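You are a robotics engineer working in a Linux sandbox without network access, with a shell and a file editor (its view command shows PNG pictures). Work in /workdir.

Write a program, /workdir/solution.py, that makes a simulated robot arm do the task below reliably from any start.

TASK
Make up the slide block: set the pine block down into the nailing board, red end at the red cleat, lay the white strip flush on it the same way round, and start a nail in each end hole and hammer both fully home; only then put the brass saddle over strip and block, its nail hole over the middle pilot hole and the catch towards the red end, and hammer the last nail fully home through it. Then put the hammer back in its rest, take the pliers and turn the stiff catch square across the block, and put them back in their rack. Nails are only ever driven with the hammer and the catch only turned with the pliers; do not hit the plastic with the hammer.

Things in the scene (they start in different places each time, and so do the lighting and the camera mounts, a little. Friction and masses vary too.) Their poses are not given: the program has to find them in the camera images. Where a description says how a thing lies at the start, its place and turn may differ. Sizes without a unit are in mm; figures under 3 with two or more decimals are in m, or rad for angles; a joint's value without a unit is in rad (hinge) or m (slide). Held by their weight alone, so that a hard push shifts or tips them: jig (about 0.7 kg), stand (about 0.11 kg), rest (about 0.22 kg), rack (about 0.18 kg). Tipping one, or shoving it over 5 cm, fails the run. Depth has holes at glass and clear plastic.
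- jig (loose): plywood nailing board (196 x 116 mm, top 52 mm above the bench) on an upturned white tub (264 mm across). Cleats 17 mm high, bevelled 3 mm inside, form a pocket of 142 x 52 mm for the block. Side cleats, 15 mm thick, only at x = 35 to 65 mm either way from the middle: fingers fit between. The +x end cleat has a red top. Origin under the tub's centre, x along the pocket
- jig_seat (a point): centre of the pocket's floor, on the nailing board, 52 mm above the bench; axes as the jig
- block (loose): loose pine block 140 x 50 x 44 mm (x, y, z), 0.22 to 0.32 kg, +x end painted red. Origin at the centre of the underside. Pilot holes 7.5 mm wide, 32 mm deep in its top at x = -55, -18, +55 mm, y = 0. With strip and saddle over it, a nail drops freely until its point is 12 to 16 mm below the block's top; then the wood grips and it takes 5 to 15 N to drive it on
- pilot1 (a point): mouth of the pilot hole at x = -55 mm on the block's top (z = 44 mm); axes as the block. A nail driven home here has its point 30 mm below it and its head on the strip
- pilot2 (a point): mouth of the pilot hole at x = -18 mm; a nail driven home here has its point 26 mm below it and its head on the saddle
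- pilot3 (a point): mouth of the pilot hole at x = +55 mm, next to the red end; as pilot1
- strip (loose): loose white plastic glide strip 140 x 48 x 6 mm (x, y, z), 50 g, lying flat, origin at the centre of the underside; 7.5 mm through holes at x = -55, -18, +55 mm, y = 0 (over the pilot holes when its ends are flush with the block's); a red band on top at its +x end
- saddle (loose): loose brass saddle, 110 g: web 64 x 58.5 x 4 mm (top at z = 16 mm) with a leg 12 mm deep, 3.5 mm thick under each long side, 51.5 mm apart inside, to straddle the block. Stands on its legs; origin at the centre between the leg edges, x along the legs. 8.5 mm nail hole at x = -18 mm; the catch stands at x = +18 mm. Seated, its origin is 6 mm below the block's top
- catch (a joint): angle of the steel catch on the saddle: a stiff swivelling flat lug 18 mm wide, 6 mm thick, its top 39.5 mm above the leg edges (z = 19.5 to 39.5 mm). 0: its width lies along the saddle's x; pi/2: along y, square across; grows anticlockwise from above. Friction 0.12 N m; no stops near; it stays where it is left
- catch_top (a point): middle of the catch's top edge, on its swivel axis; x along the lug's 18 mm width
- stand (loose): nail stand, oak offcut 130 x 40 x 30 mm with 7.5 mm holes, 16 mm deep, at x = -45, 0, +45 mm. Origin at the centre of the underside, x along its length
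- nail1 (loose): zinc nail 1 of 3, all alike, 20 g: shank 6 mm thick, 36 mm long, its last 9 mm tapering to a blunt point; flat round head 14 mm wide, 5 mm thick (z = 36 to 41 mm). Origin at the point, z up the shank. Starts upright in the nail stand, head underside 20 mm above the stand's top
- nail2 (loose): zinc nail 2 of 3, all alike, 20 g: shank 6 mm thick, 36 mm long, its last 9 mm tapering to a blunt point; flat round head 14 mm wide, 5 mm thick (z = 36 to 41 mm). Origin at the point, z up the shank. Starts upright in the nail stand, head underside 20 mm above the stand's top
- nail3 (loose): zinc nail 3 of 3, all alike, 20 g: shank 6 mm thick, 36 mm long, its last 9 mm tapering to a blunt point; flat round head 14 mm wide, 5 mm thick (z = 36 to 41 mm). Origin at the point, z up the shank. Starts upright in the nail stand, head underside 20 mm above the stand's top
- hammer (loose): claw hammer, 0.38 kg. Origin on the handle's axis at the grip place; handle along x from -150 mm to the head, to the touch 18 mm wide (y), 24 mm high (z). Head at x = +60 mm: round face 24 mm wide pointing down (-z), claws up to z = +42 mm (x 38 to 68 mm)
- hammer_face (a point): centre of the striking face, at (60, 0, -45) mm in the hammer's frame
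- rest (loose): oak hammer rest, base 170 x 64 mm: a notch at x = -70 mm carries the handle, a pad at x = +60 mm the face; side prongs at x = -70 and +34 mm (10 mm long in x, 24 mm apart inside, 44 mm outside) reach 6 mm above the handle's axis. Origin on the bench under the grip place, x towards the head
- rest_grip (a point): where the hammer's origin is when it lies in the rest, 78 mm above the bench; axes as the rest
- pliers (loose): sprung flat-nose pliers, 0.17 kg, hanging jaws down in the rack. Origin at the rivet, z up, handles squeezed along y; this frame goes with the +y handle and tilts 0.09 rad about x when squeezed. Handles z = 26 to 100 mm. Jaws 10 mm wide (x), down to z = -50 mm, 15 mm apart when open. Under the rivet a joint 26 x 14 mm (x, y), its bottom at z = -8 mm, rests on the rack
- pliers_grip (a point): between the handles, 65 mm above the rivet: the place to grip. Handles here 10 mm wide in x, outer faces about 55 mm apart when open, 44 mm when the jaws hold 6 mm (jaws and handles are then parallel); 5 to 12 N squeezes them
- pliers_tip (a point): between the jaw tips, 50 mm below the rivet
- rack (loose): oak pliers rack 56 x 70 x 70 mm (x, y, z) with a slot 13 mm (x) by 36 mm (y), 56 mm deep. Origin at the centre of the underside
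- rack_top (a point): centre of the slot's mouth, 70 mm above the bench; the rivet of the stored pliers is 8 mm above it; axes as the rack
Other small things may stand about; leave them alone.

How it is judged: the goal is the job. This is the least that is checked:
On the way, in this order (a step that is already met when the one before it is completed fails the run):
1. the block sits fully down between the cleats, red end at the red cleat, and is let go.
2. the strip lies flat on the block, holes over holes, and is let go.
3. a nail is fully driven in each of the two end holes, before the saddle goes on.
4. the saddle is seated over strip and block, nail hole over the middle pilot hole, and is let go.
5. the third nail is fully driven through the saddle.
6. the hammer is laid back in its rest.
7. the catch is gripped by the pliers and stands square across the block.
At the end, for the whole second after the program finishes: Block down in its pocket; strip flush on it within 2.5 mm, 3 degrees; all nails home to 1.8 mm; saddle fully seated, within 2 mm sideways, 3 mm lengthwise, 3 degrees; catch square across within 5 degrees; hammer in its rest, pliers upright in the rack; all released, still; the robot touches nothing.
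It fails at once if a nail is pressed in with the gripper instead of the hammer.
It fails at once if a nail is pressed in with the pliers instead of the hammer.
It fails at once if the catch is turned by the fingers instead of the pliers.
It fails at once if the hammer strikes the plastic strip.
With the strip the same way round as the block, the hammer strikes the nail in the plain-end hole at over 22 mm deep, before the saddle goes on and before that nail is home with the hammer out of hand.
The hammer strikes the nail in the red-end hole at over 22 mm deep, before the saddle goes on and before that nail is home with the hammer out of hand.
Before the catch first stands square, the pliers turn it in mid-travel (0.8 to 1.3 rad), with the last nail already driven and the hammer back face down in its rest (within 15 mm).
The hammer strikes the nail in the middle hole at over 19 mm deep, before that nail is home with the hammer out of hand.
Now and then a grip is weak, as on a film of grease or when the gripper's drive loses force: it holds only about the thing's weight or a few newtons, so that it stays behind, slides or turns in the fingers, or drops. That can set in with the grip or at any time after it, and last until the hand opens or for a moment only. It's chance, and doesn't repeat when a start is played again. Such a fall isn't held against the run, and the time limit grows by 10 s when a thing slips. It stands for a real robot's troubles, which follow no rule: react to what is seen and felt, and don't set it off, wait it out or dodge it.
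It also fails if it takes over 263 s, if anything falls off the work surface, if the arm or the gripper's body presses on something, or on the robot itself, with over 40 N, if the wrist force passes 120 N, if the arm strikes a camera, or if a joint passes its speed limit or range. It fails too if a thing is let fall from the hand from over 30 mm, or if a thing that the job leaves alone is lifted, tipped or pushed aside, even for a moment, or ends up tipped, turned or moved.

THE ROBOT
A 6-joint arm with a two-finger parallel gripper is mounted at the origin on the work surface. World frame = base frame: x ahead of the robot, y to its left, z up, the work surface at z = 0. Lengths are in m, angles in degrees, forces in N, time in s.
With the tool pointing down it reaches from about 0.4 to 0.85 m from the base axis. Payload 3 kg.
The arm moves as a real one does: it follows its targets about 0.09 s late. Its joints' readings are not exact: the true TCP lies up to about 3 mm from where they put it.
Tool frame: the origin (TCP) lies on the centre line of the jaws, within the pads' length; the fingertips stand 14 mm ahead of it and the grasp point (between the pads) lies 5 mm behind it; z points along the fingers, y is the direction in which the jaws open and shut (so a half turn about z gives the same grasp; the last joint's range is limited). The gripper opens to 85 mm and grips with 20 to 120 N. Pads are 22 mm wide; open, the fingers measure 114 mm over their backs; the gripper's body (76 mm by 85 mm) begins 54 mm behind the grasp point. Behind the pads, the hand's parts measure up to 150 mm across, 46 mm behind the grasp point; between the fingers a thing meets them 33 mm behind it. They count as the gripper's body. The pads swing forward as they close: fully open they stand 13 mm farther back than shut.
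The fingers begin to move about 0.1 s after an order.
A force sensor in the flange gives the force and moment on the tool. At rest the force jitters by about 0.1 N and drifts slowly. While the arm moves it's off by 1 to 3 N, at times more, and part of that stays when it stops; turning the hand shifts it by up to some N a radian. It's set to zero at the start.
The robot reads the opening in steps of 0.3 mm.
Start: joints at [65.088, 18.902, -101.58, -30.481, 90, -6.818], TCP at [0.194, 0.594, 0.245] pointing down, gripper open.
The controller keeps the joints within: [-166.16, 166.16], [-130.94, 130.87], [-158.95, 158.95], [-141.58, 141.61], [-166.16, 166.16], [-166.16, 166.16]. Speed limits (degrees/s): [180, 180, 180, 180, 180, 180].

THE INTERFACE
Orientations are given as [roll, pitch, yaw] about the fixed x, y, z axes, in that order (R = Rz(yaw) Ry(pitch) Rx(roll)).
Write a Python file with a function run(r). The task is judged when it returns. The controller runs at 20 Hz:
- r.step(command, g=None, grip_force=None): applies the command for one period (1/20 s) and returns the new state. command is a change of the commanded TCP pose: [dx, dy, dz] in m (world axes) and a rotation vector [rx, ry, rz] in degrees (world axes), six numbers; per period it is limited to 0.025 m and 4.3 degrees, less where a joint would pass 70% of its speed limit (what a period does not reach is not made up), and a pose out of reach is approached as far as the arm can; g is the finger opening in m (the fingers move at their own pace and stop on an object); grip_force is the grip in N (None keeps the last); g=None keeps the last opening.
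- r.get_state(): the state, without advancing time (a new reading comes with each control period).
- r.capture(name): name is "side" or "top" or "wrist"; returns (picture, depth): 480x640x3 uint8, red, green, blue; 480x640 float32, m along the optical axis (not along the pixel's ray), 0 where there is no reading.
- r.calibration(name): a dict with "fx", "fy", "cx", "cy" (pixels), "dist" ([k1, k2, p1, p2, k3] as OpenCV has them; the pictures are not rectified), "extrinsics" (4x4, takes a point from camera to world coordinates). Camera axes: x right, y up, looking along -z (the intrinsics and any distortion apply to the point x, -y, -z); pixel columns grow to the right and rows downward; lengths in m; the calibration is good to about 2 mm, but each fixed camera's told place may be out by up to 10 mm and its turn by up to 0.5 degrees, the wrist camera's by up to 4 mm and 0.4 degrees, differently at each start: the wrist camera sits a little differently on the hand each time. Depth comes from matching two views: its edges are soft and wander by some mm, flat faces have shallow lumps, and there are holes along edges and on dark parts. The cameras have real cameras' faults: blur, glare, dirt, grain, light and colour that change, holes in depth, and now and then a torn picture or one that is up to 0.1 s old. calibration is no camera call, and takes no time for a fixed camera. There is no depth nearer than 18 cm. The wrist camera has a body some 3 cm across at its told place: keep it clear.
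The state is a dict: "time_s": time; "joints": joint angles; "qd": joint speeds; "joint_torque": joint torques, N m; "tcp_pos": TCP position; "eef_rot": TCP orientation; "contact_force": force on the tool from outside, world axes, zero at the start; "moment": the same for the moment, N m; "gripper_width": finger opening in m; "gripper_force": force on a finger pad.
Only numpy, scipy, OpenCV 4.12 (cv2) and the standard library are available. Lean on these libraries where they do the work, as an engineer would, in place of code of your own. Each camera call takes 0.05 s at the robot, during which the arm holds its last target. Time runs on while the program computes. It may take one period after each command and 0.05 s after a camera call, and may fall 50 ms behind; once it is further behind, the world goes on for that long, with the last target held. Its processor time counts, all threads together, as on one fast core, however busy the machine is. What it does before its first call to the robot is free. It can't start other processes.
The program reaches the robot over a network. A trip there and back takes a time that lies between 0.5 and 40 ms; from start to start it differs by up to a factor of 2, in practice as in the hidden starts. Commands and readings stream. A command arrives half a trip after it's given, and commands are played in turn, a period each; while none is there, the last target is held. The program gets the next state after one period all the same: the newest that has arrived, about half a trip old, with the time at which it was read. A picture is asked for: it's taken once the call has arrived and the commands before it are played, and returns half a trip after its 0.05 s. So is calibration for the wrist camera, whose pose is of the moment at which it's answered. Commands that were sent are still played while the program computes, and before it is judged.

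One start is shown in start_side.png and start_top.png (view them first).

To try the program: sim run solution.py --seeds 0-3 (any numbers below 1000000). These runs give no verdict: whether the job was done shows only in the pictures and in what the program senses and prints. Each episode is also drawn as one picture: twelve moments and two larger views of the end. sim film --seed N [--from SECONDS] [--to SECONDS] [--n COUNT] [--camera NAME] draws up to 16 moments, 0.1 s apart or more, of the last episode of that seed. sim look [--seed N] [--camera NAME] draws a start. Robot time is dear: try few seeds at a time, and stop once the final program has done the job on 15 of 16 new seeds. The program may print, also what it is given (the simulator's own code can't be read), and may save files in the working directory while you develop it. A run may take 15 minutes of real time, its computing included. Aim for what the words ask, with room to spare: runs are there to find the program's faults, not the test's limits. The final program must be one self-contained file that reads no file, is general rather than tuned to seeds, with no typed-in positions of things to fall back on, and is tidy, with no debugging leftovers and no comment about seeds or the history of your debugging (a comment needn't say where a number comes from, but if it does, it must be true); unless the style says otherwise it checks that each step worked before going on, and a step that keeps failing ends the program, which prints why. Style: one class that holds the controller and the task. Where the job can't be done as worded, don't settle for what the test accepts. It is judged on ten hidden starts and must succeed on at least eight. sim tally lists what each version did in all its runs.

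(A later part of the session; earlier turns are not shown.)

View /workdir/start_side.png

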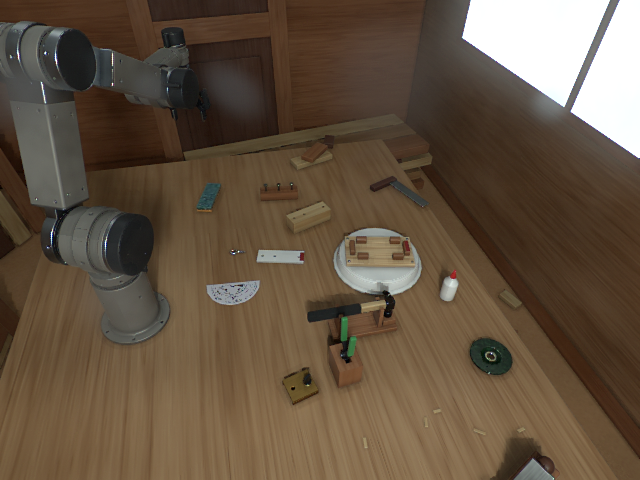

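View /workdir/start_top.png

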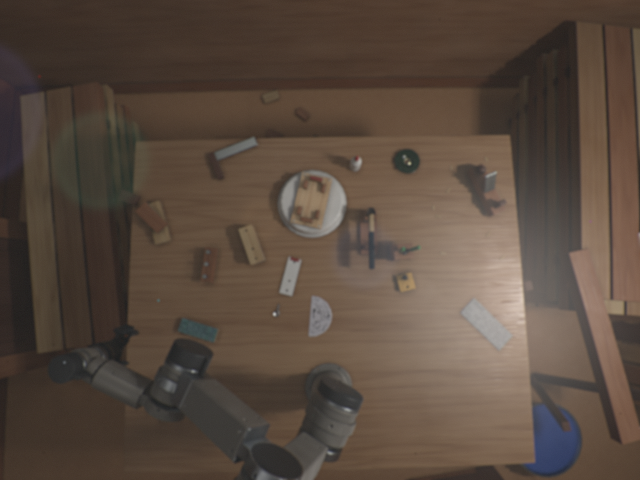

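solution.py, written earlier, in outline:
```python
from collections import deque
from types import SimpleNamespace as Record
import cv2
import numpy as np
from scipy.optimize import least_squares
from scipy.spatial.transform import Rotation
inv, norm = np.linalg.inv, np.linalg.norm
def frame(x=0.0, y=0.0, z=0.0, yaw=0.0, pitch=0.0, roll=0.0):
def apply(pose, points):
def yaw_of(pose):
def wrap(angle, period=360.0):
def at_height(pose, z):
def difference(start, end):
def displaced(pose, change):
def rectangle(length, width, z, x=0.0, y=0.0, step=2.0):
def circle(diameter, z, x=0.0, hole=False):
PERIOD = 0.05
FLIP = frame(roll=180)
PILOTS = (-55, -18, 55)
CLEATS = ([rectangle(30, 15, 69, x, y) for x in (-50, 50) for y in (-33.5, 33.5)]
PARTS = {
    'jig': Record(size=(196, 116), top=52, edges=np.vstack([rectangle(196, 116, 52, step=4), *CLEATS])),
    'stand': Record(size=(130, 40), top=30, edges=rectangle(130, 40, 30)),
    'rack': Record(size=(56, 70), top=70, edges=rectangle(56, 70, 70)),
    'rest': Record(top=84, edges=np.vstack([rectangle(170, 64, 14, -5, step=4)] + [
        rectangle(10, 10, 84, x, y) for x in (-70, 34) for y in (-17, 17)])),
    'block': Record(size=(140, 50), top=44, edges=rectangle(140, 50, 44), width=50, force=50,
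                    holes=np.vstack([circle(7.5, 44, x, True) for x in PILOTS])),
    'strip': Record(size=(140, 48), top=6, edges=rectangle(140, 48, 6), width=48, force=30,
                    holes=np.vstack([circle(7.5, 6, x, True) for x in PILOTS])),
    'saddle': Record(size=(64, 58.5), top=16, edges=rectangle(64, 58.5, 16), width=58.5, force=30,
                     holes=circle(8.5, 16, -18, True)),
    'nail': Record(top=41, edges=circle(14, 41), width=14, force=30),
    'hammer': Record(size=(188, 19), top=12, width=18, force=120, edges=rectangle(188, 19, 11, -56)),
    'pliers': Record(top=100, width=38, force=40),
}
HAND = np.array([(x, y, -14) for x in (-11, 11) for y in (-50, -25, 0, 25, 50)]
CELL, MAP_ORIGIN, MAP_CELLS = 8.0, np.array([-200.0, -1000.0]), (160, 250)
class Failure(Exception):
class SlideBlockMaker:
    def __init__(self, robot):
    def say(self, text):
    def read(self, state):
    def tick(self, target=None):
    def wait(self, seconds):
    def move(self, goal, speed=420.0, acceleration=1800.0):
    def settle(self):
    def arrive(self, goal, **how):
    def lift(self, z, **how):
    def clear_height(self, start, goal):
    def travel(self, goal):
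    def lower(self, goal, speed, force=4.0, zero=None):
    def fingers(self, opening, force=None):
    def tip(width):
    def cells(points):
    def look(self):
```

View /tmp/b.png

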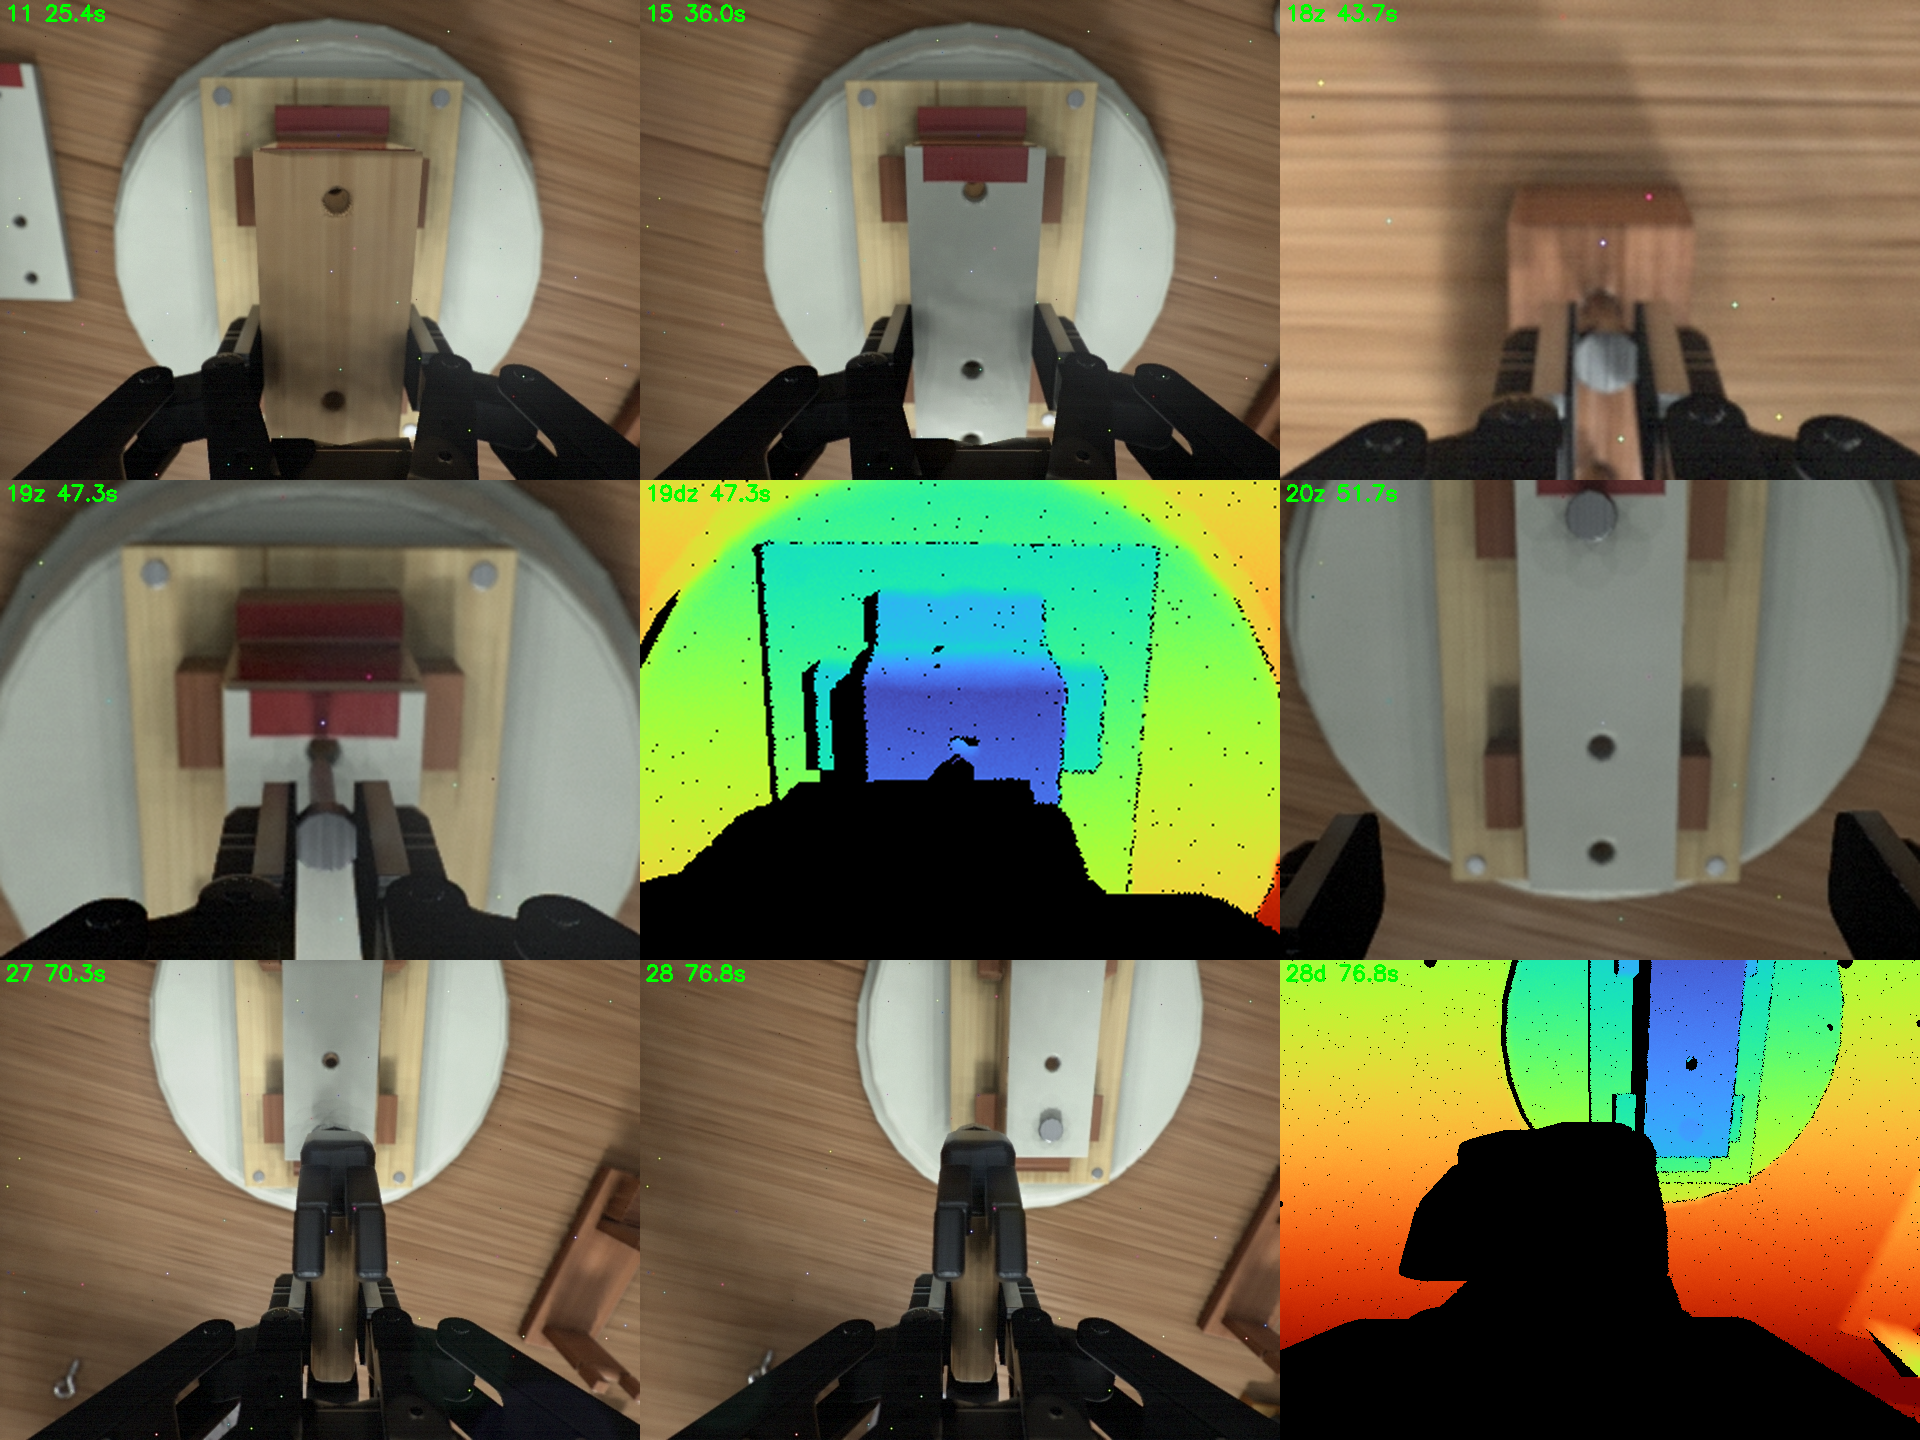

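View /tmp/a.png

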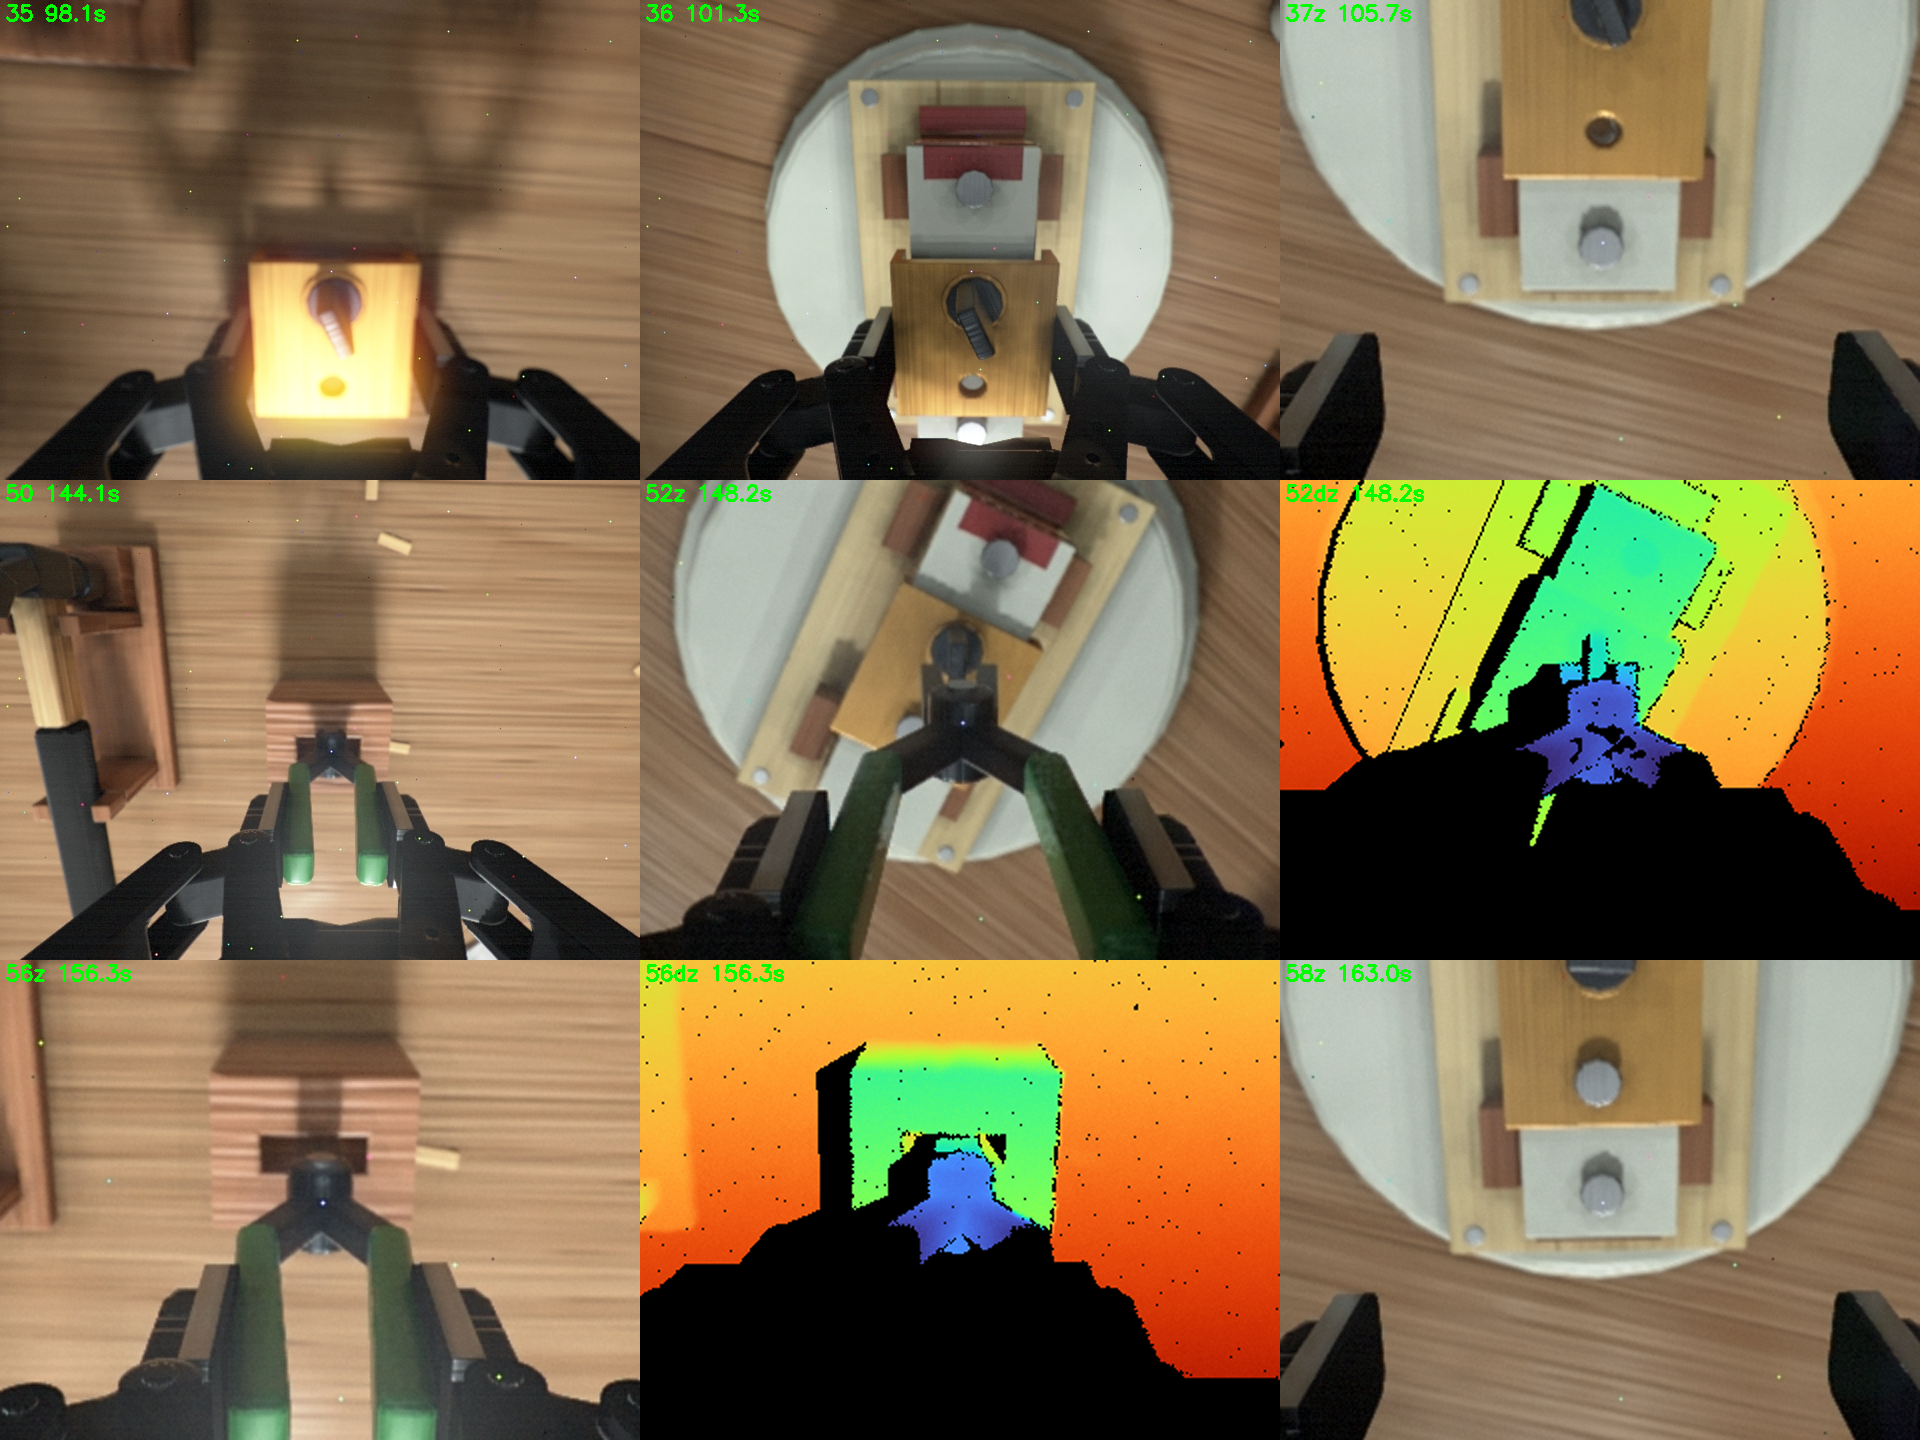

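```bash
cd /workdir; cat > dev/kin.py <<'E'
import pickle,numpy as np,sys
sys.path.insert(0,'.')
from solution import *
np.set_printoptions(precision=3,suppress=True,linewidth=200)
L=pickle.load(open('data/s1/log.pkl','rb'))
S=[l[5] for l in L[::20]]+[s[4] for s in pickle.load(open('data/probe2s.pkl','rb'))['shots']]*3
def fk(q,p):
    d1,a2,a3,d4,d5,d6,a1=p
    return frame(0,0,d1,q[0])@frame(a1,pitch=q[1])@frame(0,0,a2,pitch=-q[2])@frame(0,d4,a3,pitch=q[3])@frame(0,0,d5,yaw=sg*(q[4]-90))@frame(d6,0,0,pitch=-90)@frame(yaw=-q[5])
def pose(s): return frame(*s['tcp_pos']*1000,*s['eef_rot'][::-1])@FLIP
for sg in (1,-1):
    r=least_squares(lambda p:np.concatenate([difference(fk(s['joints'],p),pose(s)) for s in S]),[200,400,400,100,100,250,0]);print(sg,r.x,abs(r.fun).max())
E
python3 dev/kin.py
```

```text
1 [275.52 361.9  314.84  74.19 232.02 212.9    0.  ] 1.7080687260001898e-11
-1 [272.906 361.879 314.765  74.12  231.964 210.316   0.115] 11.769083740237505
```

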